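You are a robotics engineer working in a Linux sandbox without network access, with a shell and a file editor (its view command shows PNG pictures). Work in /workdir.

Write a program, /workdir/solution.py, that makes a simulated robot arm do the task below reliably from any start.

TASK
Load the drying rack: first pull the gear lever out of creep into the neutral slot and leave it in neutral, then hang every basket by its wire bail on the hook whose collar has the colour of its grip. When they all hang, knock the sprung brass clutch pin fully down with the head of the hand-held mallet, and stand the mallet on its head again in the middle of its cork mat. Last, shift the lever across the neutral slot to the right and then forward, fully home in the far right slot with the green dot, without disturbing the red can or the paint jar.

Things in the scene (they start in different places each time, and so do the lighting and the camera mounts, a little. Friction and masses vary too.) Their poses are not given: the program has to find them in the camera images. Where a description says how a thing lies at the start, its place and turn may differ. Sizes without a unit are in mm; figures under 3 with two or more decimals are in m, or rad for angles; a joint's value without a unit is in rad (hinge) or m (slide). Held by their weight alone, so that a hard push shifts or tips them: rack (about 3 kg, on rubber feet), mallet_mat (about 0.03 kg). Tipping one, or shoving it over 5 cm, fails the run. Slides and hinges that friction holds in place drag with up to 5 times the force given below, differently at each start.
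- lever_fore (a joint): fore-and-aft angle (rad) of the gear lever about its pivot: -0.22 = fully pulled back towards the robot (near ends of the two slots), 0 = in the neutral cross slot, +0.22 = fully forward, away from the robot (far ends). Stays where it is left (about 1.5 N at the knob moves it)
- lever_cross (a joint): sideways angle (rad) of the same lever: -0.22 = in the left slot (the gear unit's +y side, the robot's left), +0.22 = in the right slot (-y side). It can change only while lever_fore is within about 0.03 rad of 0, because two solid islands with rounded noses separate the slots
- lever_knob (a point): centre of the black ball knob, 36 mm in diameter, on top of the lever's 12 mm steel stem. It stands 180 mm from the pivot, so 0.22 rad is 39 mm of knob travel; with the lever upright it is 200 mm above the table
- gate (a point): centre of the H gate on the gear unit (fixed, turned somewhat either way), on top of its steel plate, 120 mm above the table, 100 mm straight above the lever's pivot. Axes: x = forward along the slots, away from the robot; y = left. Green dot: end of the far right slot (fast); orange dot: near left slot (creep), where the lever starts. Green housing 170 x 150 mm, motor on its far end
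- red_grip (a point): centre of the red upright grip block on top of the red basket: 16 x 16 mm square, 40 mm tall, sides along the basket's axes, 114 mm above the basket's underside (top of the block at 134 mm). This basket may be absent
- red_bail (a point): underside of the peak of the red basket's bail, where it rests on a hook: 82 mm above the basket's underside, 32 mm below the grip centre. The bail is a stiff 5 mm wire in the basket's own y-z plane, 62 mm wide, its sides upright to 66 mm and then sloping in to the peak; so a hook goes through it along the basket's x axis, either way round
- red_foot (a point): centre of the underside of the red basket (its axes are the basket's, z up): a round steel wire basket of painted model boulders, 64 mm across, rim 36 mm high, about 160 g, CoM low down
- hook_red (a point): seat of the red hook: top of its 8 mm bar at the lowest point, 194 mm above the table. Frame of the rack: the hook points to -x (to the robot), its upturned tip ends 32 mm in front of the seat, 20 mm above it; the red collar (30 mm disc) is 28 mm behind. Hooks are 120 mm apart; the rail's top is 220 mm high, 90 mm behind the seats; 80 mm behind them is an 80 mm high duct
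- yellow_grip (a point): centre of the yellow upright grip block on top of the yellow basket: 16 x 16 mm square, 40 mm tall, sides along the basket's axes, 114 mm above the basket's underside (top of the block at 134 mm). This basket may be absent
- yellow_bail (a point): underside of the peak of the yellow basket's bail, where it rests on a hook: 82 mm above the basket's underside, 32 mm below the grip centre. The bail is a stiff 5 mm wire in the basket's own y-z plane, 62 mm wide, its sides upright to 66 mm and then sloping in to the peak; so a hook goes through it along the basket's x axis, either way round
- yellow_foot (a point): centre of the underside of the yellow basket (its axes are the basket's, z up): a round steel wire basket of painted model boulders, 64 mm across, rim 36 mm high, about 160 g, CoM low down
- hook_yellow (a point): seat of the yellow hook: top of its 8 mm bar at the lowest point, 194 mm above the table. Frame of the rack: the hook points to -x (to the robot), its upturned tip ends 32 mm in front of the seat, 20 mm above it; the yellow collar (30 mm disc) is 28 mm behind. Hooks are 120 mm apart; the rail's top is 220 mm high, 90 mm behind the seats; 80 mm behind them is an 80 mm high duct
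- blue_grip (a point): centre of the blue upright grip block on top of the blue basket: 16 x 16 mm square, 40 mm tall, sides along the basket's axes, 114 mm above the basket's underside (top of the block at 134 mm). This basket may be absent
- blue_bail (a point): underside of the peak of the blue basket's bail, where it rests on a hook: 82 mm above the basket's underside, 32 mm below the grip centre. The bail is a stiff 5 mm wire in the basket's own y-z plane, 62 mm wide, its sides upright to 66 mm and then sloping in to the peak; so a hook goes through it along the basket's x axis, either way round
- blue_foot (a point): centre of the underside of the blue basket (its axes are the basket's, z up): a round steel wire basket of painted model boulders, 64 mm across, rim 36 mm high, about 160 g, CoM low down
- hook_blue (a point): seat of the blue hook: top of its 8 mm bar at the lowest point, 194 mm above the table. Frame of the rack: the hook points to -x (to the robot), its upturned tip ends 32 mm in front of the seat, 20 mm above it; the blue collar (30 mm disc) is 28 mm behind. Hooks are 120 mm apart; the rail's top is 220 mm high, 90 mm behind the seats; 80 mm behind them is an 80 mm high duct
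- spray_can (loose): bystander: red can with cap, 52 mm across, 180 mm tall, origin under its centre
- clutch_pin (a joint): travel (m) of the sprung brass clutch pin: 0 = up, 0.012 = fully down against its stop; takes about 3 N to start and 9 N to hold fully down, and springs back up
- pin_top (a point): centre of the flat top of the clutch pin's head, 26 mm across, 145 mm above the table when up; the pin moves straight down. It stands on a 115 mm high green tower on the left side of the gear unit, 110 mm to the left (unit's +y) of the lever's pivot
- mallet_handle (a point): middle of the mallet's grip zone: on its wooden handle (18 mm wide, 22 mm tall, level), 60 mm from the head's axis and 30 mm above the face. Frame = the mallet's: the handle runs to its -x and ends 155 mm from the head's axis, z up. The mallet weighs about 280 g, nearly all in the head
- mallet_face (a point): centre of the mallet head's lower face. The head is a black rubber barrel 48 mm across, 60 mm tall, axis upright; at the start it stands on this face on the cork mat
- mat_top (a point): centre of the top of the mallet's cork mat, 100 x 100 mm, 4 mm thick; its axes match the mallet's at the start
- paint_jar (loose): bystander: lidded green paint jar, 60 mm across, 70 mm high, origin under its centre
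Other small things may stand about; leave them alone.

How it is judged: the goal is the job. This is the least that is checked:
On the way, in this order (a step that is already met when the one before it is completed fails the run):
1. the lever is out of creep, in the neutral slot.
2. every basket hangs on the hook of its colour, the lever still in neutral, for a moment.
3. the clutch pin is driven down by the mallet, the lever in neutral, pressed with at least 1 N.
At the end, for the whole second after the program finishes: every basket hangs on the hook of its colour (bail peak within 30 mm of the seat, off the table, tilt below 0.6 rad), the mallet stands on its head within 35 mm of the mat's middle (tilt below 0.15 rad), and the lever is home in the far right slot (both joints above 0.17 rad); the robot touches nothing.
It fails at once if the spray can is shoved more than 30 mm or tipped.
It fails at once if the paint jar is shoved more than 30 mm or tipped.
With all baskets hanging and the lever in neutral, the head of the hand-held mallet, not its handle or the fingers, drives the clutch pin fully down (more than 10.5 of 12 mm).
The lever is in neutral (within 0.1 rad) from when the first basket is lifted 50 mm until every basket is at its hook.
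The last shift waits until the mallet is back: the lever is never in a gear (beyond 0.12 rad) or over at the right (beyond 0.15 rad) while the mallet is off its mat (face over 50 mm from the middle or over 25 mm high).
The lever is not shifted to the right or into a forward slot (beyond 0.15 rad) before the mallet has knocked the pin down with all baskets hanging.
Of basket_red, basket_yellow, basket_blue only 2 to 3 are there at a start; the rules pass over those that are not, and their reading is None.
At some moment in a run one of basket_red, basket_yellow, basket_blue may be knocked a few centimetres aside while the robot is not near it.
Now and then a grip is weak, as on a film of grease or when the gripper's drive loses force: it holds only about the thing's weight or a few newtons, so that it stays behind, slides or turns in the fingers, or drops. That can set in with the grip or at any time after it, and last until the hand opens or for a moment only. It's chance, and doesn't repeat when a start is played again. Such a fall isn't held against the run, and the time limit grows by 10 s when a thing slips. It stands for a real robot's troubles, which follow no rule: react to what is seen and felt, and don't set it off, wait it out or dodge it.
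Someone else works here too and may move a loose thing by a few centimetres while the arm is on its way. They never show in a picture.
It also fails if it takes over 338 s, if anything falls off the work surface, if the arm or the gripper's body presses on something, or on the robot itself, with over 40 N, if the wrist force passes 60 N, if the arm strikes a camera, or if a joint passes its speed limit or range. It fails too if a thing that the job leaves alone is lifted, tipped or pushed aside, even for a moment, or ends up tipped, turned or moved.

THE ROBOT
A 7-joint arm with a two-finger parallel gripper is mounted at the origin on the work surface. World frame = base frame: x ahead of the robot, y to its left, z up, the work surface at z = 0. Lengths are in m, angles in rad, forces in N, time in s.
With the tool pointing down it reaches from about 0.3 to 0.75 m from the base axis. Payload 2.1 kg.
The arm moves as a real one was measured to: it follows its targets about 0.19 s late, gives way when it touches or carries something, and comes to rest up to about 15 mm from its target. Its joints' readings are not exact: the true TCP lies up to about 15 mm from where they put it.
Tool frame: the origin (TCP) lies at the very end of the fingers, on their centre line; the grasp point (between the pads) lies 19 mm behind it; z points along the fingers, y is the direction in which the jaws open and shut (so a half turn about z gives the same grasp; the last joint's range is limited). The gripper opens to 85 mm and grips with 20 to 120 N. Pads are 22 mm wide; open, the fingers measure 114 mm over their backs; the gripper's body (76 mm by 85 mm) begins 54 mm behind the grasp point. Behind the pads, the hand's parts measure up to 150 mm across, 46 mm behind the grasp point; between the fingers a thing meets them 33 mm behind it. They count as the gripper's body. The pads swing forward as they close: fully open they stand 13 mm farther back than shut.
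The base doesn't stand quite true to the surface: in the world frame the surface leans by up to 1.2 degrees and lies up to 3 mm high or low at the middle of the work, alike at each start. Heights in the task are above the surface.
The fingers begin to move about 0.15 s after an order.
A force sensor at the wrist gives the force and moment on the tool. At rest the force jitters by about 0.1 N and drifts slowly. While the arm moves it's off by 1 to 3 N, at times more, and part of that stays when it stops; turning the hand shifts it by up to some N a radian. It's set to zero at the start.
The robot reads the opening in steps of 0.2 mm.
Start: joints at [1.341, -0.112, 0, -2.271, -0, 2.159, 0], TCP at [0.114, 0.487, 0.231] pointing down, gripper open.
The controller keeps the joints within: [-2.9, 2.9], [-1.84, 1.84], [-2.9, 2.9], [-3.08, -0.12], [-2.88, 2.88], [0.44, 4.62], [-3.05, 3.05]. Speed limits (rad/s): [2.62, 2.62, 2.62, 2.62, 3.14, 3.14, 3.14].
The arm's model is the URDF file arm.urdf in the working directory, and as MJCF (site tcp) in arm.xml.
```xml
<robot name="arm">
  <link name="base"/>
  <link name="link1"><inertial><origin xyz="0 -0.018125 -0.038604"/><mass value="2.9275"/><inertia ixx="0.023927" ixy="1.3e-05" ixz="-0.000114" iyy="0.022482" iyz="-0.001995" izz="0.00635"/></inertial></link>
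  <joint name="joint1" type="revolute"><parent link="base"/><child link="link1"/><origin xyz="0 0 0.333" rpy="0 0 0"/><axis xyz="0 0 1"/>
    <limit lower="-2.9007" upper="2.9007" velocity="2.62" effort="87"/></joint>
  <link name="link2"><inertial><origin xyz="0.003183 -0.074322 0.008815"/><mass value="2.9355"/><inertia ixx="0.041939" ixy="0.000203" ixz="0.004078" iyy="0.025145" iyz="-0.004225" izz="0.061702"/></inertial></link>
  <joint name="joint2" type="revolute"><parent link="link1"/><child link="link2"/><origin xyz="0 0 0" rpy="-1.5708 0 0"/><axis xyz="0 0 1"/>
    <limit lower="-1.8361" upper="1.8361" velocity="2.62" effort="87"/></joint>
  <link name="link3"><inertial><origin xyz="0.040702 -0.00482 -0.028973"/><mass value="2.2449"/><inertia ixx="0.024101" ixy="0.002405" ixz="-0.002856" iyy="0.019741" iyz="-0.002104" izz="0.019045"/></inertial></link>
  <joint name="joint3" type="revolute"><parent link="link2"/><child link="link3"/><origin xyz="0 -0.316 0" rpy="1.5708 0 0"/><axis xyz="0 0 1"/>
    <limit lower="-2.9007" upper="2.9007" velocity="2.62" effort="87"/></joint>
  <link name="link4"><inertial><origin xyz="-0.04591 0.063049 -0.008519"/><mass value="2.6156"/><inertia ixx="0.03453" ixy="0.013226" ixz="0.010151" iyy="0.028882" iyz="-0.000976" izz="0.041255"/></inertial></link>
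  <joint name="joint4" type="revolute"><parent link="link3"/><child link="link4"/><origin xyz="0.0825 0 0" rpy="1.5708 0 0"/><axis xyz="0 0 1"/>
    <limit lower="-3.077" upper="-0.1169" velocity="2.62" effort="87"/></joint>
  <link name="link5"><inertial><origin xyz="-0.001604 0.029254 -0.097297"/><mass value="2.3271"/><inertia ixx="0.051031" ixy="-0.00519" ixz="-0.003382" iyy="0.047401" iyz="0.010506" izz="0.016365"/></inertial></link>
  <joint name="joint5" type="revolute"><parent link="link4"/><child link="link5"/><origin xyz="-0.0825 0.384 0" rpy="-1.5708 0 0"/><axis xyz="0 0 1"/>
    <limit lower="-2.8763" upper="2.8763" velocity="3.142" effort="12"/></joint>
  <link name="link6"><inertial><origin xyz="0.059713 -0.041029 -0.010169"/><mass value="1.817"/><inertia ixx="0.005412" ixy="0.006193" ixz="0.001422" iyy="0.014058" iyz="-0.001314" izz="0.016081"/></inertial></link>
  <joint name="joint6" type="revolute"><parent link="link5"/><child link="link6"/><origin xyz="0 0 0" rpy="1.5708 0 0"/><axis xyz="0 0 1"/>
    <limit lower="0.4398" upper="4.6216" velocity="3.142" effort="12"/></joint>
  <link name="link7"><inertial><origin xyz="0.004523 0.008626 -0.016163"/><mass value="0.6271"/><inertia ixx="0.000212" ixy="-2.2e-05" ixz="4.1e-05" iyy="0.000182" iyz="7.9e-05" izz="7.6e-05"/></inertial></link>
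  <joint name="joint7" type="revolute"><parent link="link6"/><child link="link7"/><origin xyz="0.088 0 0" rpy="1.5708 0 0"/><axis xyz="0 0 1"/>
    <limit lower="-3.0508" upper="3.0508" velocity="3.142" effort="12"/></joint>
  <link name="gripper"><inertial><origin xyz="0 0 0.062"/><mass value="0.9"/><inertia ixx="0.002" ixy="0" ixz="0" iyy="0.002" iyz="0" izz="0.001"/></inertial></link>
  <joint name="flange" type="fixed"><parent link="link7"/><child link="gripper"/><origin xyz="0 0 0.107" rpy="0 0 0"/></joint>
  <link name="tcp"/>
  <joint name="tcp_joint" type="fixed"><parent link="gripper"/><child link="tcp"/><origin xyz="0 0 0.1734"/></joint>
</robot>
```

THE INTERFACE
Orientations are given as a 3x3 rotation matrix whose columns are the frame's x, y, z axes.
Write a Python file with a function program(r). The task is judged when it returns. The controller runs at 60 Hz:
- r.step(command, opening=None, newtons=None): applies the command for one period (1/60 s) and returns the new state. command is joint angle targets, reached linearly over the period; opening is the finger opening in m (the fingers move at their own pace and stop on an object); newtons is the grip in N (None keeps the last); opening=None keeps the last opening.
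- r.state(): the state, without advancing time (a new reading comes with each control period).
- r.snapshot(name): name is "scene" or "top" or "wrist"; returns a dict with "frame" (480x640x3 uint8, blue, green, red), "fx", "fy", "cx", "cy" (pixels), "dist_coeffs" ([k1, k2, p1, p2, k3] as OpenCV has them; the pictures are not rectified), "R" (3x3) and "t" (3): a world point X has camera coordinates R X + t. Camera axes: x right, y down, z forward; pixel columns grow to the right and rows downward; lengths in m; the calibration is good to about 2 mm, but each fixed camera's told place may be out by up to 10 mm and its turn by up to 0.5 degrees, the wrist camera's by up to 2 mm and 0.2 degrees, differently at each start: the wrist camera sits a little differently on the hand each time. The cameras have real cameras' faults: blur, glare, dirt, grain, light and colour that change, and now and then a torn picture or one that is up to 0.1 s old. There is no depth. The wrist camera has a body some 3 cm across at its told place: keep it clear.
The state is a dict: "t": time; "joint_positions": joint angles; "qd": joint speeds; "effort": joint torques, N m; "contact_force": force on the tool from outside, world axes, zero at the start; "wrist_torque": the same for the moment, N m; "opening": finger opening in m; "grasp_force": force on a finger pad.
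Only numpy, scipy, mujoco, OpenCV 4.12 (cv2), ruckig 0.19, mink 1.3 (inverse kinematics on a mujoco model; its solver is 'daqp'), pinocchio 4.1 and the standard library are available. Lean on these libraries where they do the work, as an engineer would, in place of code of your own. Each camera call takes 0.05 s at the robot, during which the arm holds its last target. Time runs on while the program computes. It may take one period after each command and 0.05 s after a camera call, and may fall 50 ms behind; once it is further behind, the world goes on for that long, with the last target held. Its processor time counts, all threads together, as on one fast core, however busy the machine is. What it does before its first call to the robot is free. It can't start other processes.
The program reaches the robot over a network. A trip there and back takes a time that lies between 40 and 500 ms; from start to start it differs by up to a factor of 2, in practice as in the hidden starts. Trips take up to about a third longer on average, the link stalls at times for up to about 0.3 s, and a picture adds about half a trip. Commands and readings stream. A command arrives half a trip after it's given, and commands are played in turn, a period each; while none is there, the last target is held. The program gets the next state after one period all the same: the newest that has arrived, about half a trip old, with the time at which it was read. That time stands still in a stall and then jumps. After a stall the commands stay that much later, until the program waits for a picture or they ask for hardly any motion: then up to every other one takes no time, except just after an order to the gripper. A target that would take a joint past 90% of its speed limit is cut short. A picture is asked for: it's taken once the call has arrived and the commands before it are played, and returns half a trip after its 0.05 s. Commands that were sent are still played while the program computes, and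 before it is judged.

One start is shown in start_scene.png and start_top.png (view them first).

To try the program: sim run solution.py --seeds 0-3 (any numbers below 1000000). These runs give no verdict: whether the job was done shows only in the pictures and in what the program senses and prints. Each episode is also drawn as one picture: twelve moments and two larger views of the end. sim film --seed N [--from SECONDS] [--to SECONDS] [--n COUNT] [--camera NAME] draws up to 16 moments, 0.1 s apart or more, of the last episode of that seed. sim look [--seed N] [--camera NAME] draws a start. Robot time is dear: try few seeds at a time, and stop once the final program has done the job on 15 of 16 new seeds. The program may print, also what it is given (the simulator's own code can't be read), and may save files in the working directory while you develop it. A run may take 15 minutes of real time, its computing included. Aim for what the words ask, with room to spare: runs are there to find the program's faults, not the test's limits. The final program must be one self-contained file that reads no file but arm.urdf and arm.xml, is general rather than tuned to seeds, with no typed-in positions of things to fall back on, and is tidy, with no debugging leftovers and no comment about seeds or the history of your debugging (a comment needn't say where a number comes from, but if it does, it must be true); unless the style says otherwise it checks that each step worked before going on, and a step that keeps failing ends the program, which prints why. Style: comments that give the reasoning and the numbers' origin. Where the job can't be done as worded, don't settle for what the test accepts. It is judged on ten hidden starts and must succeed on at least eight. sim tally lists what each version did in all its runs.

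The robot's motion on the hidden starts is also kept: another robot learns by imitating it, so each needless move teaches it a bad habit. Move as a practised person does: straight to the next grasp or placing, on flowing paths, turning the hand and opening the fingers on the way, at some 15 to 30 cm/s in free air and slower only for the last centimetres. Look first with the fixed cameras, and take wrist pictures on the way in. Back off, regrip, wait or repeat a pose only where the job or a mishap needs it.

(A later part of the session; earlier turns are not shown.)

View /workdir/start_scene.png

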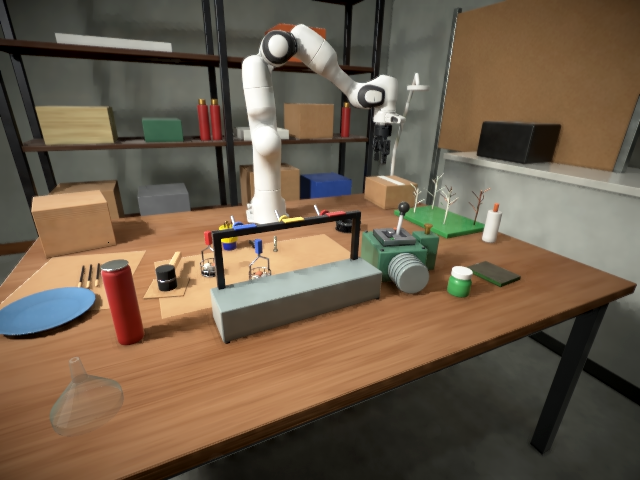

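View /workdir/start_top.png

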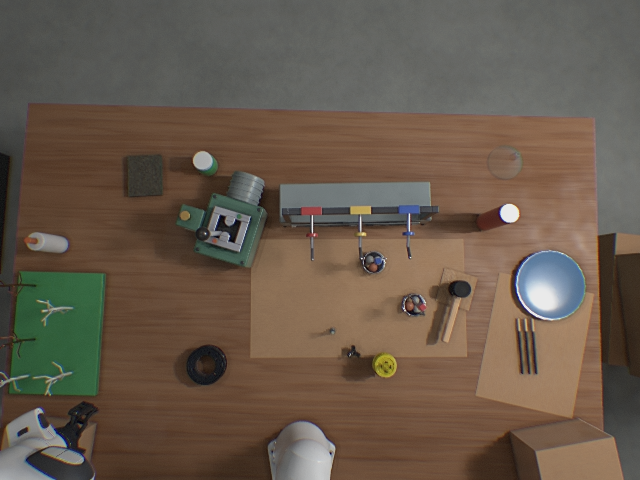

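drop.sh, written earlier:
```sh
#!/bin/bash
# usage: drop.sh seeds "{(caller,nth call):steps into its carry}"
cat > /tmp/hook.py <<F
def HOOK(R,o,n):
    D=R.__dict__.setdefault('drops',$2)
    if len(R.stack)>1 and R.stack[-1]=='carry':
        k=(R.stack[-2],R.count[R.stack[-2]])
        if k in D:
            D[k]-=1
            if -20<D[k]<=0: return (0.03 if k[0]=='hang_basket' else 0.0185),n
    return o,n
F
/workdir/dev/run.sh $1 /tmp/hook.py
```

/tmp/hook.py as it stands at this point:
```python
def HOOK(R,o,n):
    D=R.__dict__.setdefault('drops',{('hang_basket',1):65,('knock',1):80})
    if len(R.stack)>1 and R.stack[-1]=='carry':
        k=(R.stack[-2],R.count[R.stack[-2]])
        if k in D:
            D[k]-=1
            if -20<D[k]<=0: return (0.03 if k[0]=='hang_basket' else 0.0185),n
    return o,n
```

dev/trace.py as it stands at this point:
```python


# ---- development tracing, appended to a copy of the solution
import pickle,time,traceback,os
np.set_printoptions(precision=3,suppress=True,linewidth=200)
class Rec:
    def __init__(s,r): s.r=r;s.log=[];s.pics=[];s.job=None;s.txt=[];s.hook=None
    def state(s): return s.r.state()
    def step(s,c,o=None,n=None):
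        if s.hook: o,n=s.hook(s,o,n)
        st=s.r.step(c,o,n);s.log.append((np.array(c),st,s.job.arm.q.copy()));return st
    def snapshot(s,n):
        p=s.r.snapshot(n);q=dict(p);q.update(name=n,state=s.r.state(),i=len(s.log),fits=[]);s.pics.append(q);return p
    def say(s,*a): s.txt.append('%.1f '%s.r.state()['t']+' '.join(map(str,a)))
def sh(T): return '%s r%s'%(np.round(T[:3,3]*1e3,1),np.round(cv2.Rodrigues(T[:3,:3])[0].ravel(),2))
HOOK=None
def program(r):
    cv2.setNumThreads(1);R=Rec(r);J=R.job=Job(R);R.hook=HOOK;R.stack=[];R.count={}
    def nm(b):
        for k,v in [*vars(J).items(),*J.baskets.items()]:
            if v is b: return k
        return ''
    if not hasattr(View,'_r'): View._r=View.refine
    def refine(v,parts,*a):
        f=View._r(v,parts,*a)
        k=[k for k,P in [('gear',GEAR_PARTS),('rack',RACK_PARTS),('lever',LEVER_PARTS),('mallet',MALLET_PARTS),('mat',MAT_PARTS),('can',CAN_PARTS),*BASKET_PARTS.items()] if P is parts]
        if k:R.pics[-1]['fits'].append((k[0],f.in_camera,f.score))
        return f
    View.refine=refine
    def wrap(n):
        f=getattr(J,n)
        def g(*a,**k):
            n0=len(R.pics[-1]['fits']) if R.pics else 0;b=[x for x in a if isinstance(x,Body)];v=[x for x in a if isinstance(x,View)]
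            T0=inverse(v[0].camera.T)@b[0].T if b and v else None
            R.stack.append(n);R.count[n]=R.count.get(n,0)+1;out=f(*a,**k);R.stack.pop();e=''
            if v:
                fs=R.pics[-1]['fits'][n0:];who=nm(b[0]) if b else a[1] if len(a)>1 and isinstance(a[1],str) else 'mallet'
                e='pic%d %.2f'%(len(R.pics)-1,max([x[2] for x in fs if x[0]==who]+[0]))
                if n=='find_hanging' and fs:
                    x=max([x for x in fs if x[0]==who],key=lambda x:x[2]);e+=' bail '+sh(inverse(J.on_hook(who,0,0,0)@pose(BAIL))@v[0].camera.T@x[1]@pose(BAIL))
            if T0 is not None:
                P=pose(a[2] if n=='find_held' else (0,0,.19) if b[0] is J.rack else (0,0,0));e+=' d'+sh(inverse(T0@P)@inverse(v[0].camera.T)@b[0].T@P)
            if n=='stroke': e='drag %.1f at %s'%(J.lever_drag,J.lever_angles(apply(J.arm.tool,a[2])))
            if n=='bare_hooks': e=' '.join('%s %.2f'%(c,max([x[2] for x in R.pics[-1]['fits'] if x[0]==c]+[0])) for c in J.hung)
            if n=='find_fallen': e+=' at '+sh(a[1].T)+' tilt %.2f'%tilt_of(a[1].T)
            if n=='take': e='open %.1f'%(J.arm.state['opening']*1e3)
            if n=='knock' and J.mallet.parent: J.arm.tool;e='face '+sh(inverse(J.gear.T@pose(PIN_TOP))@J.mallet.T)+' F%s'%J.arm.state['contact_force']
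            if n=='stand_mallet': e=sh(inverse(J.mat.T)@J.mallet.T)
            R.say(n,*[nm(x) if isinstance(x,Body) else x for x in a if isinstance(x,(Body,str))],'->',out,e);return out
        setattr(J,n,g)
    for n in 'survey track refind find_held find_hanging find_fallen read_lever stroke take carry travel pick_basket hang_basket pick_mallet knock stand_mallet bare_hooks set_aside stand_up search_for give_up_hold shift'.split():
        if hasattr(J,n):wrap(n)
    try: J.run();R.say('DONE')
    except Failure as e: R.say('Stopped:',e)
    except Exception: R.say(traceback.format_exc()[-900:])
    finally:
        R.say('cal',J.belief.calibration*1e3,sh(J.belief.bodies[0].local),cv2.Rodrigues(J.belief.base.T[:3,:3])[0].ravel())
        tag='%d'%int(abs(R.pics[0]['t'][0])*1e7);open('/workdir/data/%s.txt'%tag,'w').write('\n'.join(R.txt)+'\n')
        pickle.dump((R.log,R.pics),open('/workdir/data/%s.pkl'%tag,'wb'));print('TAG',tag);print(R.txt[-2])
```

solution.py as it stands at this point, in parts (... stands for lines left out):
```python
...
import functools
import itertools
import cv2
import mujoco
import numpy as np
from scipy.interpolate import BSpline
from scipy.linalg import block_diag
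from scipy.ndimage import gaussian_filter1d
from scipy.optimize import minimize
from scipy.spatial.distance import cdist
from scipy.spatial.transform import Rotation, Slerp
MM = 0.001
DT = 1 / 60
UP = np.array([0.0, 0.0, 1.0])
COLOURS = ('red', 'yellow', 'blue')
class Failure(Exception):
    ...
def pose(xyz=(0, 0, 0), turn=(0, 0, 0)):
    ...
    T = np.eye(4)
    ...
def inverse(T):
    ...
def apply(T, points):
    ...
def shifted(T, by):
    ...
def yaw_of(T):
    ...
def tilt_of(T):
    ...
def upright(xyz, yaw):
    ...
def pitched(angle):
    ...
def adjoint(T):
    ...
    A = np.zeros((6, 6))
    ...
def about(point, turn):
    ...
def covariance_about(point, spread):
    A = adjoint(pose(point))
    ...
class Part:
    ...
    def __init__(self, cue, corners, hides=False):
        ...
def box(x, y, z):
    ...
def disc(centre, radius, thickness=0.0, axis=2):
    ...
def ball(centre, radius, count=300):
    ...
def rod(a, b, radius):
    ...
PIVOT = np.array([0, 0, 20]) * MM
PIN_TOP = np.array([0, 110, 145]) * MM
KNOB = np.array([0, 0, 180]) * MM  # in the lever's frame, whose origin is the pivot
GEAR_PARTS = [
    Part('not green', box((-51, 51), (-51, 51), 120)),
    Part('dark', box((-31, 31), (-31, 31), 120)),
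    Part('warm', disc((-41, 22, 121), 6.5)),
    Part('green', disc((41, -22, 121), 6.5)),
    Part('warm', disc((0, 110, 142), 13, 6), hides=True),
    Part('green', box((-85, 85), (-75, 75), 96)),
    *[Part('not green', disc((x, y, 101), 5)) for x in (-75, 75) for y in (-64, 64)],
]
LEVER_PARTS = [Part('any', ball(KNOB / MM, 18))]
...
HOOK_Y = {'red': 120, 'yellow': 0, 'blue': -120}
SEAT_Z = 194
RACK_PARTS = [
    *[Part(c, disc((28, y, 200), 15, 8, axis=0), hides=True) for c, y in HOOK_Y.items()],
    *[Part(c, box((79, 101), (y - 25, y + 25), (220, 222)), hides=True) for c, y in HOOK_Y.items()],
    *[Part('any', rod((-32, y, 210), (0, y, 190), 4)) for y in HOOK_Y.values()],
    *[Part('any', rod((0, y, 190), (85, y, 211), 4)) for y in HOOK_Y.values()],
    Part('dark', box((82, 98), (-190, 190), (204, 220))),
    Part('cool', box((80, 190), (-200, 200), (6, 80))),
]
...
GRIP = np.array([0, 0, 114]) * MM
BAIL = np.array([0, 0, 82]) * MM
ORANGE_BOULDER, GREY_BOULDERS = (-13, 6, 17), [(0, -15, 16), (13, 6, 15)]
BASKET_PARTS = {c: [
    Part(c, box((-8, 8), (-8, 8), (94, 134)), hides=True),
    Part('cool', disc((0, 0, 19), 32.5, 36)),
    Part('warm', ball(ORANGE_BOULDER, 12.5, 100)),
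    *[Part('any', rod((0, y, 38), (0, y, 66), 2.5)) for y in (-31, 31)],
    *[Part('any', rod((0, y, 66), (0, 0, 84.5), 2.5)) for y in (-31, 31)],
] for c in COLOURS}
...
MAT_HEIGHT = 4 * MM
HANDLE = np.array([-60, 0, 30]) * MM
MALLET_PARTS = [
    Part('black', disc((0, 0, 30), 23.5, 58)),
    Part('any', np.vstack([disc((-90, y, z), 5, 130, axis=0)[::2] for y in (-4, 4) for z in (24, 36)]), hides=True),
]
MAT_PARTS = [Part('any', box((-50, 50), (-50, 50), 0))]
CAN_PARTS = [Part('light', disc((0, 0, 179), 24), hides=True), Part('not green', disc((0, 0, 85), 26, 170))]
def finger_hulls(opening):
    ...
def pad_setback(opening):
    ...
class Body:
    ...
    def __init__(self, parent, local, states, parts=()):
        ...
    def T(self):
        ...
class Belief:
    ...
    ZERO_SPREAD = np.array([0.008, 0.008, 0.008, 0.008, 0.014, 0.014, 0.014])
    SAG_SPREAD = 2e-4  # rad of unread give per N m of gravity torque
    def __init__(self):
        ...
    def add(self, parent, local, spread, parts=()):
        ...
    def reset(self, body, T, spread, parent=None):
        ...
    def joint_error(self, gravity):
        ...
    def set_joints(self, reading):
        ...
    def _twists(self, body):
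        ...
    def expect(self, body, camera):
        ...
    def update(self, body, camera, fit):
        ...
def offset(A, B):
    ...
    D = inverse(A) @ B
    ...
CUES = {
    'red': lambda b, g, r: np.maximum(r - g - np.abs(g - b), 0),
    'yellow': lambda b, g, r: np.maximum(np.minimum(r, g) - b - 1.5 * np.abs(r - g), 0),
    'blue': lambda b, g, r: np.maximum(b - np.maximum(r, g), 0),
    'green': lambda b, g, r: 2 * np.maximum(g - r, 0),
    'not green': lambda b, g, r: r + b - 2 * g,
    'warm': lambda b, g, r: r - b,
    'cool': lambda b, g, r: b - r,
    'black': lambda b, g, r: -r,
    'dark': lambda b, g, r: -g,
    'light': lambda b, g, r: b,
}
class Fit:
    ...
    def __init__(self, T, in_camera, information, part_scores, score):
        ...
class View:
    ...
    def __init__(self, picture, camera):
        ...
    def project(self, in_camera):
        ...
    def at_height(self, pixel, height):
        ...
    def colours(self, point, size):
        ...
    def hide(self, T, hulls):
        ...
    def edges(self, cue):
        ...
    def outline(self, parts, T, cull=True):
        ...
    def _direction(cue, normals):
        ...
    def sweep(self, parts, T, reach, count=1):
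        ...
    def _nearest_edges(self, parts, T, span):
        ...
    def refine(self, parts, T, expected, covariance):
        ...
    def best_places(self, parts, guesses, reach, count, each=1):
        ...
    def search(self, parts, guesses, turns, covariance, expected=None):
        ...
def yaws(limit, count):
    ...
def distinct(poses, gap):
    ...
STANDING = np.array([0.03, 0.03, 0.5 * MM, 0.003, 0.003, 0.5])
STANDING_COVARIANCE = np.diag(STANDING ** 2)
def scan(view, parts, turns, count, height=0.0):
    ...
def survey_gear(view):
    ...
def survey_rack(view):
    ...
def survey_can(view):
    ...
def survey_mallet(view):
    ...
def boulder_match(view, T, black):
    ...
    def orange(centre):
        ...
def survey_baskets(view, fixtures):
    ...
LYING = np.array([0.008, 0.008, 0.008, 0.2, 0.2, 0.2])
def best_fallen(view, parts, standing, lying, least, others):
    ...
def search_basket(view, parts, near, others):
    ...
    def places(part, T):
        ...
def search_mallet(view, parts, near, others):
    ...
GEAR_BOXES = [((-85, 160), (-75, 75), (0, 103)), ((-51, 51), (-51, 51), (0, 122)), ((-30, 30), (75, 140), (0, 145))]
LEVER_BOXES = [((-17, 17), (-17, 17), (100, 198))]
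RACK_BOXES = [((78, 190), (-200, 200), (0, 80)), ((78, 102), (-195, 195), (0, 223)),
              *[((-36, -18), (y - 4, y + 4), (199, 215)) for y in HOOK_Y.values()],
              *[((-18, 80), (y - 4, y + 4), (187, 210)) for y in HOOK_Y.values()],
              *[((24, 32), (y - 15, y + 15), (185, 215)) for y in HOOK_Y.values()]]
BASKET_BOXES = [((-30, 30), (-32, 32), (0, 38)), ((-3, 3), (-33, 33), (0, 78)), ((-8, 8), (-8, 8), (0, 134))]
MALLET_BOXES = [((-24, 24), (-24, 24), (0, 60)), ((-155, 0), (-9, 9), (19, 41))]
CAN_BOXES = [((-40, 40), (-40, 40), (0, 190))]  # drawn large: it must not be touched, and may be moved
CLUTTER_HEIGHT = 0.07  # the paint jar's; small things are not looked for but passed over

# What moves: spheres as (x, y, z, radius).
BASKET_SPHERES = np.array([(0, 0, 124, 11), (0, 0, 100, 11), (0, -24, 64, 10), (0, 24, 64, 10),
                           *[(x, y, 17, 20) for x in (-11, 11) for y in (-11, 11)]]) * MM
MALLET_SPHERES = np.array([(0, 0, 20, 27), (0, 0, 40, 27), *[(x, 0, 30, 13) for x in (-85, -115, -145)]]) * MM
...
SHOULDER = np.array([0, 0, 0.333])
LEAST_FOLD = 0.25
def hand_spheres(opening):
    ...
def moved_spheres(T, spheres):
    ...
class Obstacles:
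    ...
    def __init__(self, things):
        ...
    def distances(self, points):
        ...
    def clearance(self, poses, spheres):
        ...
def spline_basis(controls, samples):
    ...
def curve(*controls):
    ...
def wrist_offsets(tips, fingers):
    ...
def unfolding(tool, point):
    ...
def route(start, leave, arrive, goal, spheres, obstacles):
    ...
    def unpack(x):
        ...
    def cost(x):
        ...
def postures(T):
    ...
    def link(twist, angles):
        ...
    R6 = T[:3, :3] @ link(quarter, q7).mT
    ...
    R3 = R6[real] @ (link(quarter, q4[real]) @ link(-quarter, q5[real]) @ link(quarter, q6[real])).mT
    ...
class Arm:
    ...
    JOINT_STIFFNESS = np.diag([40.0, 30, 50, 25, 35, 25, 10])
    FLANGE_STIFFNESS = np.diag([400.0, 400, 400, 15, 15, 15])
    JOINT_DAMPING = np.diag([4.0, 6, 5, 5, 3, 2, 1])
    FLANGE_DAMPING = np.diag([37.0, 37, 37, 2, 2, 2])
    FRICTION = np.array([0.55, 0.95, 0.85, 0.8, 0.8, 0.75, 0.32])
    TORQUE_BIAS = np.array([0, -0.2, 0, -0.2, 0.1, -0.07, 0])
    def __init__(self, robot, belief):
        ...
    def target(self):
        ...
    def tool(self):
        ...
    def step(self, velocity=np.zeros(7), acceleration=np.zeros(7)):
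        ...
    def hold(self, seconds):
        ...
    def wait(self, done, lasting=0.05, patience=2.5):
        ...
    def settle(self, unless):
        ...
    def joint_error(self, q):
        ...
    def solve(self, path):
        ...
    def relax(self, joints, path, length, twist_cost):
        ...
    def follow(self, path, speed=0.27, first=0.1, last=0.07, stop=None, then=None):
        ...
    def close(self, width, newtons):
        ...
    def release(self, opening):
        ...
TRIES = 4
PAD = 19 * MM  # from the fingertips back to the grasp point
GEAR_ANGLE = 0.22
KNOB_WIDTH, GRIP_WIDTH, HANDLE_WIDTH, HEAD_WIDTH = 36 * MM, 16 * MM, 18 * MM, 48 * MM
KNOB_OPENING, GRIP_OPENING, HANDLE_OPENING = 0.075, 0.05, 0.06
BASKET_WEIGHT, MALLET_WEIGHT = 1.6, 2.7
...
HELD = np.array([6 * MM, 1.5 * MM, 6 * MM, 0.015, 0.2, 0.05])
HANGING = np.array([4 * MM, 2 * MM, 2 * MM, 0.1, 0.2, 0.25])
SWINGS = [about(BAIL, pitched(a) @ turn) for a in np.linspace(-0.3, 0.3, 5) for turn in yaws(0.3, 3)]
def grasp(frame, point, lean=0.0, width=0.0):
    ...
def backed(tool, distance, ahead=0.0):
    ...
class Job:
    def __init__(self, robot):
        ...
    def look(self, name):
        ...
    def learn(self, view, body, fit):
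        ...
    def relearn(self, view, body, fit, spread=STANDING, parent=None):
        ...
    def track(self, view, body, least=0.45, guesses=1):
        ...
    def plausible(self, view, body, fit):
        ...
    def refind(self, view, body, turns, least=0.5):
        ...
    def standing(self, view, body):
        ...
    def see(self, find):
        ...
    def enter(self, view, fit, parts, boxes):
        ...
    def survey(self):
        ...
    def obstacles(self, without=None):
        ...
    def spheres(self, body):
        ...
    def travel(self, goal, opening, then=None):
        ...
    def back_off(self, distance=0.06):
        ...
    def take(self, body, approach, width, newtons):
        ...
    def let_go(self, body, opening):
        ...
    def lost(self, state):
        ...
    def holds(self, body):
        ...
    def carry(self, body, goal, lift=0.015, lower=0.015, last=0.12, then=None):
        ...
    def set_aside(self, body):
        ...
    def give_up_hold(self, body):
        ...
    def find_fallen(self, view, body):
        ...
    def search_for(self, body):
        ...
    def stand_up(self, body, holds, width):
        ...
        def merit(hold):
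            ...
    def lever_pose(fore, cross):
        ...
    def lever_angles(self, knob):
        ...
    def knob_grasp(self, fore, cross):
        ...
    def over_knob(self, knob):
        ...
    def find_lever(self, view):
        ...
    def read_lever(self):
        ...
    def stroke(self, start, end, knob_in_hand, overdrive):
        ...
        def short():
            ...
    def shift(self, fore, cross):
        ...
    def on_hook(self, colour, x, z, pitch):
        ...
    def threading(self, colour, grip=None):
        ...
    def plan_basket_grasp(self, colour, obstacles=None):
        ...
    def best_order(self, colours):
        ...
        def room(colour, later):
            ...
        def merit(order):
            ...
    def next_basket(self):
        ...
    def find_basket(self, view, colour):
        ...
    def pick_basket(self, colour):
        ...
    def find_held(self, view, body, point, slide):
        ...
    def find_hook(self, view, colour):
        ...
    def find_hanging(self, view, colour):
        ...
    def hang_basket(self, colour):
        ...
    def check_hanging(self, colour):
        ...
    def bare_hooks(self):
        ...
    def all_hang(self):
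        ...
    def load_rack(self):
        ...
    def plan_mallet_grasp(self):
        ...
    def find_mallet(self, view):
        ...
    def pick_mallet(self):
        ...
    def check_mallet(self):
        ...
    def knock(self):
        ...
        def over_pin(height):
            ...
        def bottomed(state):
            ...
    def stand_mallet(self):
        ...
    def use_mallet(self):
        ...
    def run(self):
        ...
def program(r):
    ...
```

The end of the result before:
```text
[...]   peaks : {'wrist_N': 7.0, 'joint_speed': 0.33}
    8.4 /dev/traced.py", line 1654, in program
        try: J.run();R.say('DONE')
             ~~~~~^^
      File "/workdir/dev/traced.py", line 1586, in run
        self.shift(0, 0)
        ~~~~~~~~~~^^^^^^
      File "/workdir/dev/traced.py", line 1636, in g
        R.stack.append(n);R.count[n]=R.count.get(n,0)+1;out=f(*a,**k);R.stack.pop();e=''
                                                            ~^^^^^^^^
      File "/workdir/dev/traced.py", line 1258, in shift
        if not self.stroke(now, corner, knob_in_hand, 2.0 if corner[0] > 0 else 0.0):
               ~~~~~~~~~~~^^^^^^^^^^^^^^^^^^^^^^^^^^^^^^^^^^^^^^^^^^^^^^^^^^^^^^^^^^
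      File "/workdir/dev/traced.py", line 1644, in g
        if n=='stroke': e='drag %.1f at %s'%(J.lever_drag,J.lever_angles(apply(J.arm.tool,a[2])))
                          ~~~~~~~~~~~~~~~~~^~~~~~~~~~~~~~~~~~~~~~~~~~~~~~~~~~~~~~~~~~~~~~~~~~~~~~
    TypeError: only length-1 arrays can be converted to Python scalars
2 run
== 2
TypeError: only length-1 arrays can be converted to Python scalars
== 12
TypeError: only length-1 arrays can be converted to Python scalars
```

```bash
cd /workdir; export OMP_NUM_THREADS=1; sed -i "s/drag %.1f at/drag %s at/; s/format_exc()\[-900:\]/format_exc()[-400:]/" dev/trace.py; sed -i 's/((-40, 40), (-40, 40), (0, 190))/((-34, 34), (-34, 34), (0, 190))/' src/e_paths.py
sed 's/        return o$/        print(who,Q[-1].round(1),round(np.pi-tilt_of(path[-1]),1),round(yaw_of(-path[-1]),1),round(L,2));return o/' dev/t3.py > /tmp/t3v.py; python /tmp/t3v.py 41 | tail -n +6 | cut -c1-100;  wc -l solution.py
cat > dev/rep.sh <<'E'
for s in $@; do echo == $s; grep -E "False|fallen|search|aside|stand_up|bare.*\{|Stop|Error" /workdir/data/run$s.txt | grep -v -e "rack -> False" | sed 's/-> True//; s/  */ /g' | cut -c1-150; done
E
dev/drop.sh 2,12 "{('hang_basket',1):65,('knock',1):80}" | grep -v drawn; bash dev/rep.sh 2 12
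```

```text
travel [ 1.6  0.7 -1.6 -2.8  0.3  3.2  0.9] 0.8 -1.0 0.35
take [ 1.1  0.7 -1.2 -2.6  0.2  3.4  1. ] 0.8 -1.0 0.1
carry [ 1.   0.8 -1.8 -2.3 -1.7  4.2  1.8] 0.5 -0.1 0.17
hang_basket [ 0.9  0.9 -1.6 -2.4 -1.2  4.1  1.4] 0.8 -0.1 0.1
hang_basket [ 1.   0.9 -1.8 -2.5 -1.3  4.2  1.5] 0.8 -0.1 0.06
travel [ 0.4  0.8 -1.5 -2.1 -1.9  4.4  1.4] 0.3 0.1 0.18
take [ 0.3  0.9 -1.3 -2.1 -1.8  4.2  1.3] 0.3 0.1 0.09
carry [ 1.1  0.8 -1.7 -2.  -2.1  4.3  2.4] 0.3 -0.1 0.3
41 18s cpu1.3 v1.5 NOIK hang_basket q[ 1.1  0.8 -1.7 -2.  -2.1  4.3  2.4] fold 0.375/0.375/0.438 lea
33.49668770382686
1601 solution.py
seed 2: ran (99.42 s, 6.15 s of it while the program computed)
  peaks : {'wrist_N': 16.77, 'joint_speed': 0.44}; upsets: ['basket_blue knocked at 52.0 s', 'basket_red was moved 19 mm at 52.4 s']
    97.8 Stopped: the clutch pin does not go down
seed 12: ran (75.77 s, 4.78 s of it while the program computed)
  peaks : {'wrist_N': 15.97, 'joint_speed': 0.44}; upsets: ['basket_red knocked at 13.1 s']
    74.1 Stopped: the clutch pin does not go down
2 run
== 2
16.2 hang_basket yellow -> False 
18.9 find_fallen yellow pic5 0.62 d[33.5 -1.4 39.8] r[-0.78 1.95 2.1 ] at [523.4 -16.2 39.8] r[-0.96 1.95 2.18] tilt 1.56
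18.9 search_for yellow -> None 
28.4 set_aside yellow -> None 
28.4 stand_up yellow -> None 
69.3 carry mallet -> False 
69.3 knock -> False face [ 75.2 -431.8 29.8] r[-0.01 -0.12 -0.02] F[-2.331 -0.2 0.712]
72.7 find_fallen mallet pic17 0.91 d[-12.4 46. 23.7] r[ 1.53 -0.11 0.1 ] at [437.7 9.4 23.8] r[ 1.52 -0.18 0.03] tilt 1.53
72.7 search_for mallet -> None 
78.8 take mallet -> False open 78.0
78.8 stand_up mallet -> None 
83.5 take mallet -> False open 78.0
83.5 stand_up mallet -> None 
88.3 take mallet -> False open 78.0
88.3 stand_up mallet -> None 
93.0 take mallet -> False open 78.0
93.0 stand_up mallet -> None 
97.8 take mallet -> False open 78.0
97.8 stand_up mallet -> None 
97.8 Stopped: the clutch pin does not go down
== 12
18.5 carry red -> False 
18.5 hang_basket red -> False 
45.9 carry mallet -> False 
45.9 knock -> False face [ 96.2 -276.6 48.5] r[ 0. -0.07 0.11] F[0.606 1.748 0.213]
49.3 find_fallen mallet pic13 0.87 d[-67.1 17.9 27.1] r[ 1.53 -0.12 0.26] at [527.2 70.4 26.2] r[ 1.52 -0.15 0.23] tilt 1.52
49.3 search_for mallet -> None 
54.7 take mallet -> False open 78.0
54.7 stand_up mallet -> None 
59.6 take mallet -> False open 78.0
59.6 stand_up mallet -> None 
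64.5 take mallet -> False open 78.0
64.5 stand_up mallet -> None 
69.2 take mallet -> False open 78.0
69.2 stand_up mallet -> None 
74.1 take mallet -> False open 78.0
74.1 stand_up mallet -> None 
74.1 Stopped: the clutch pin does not go down
```

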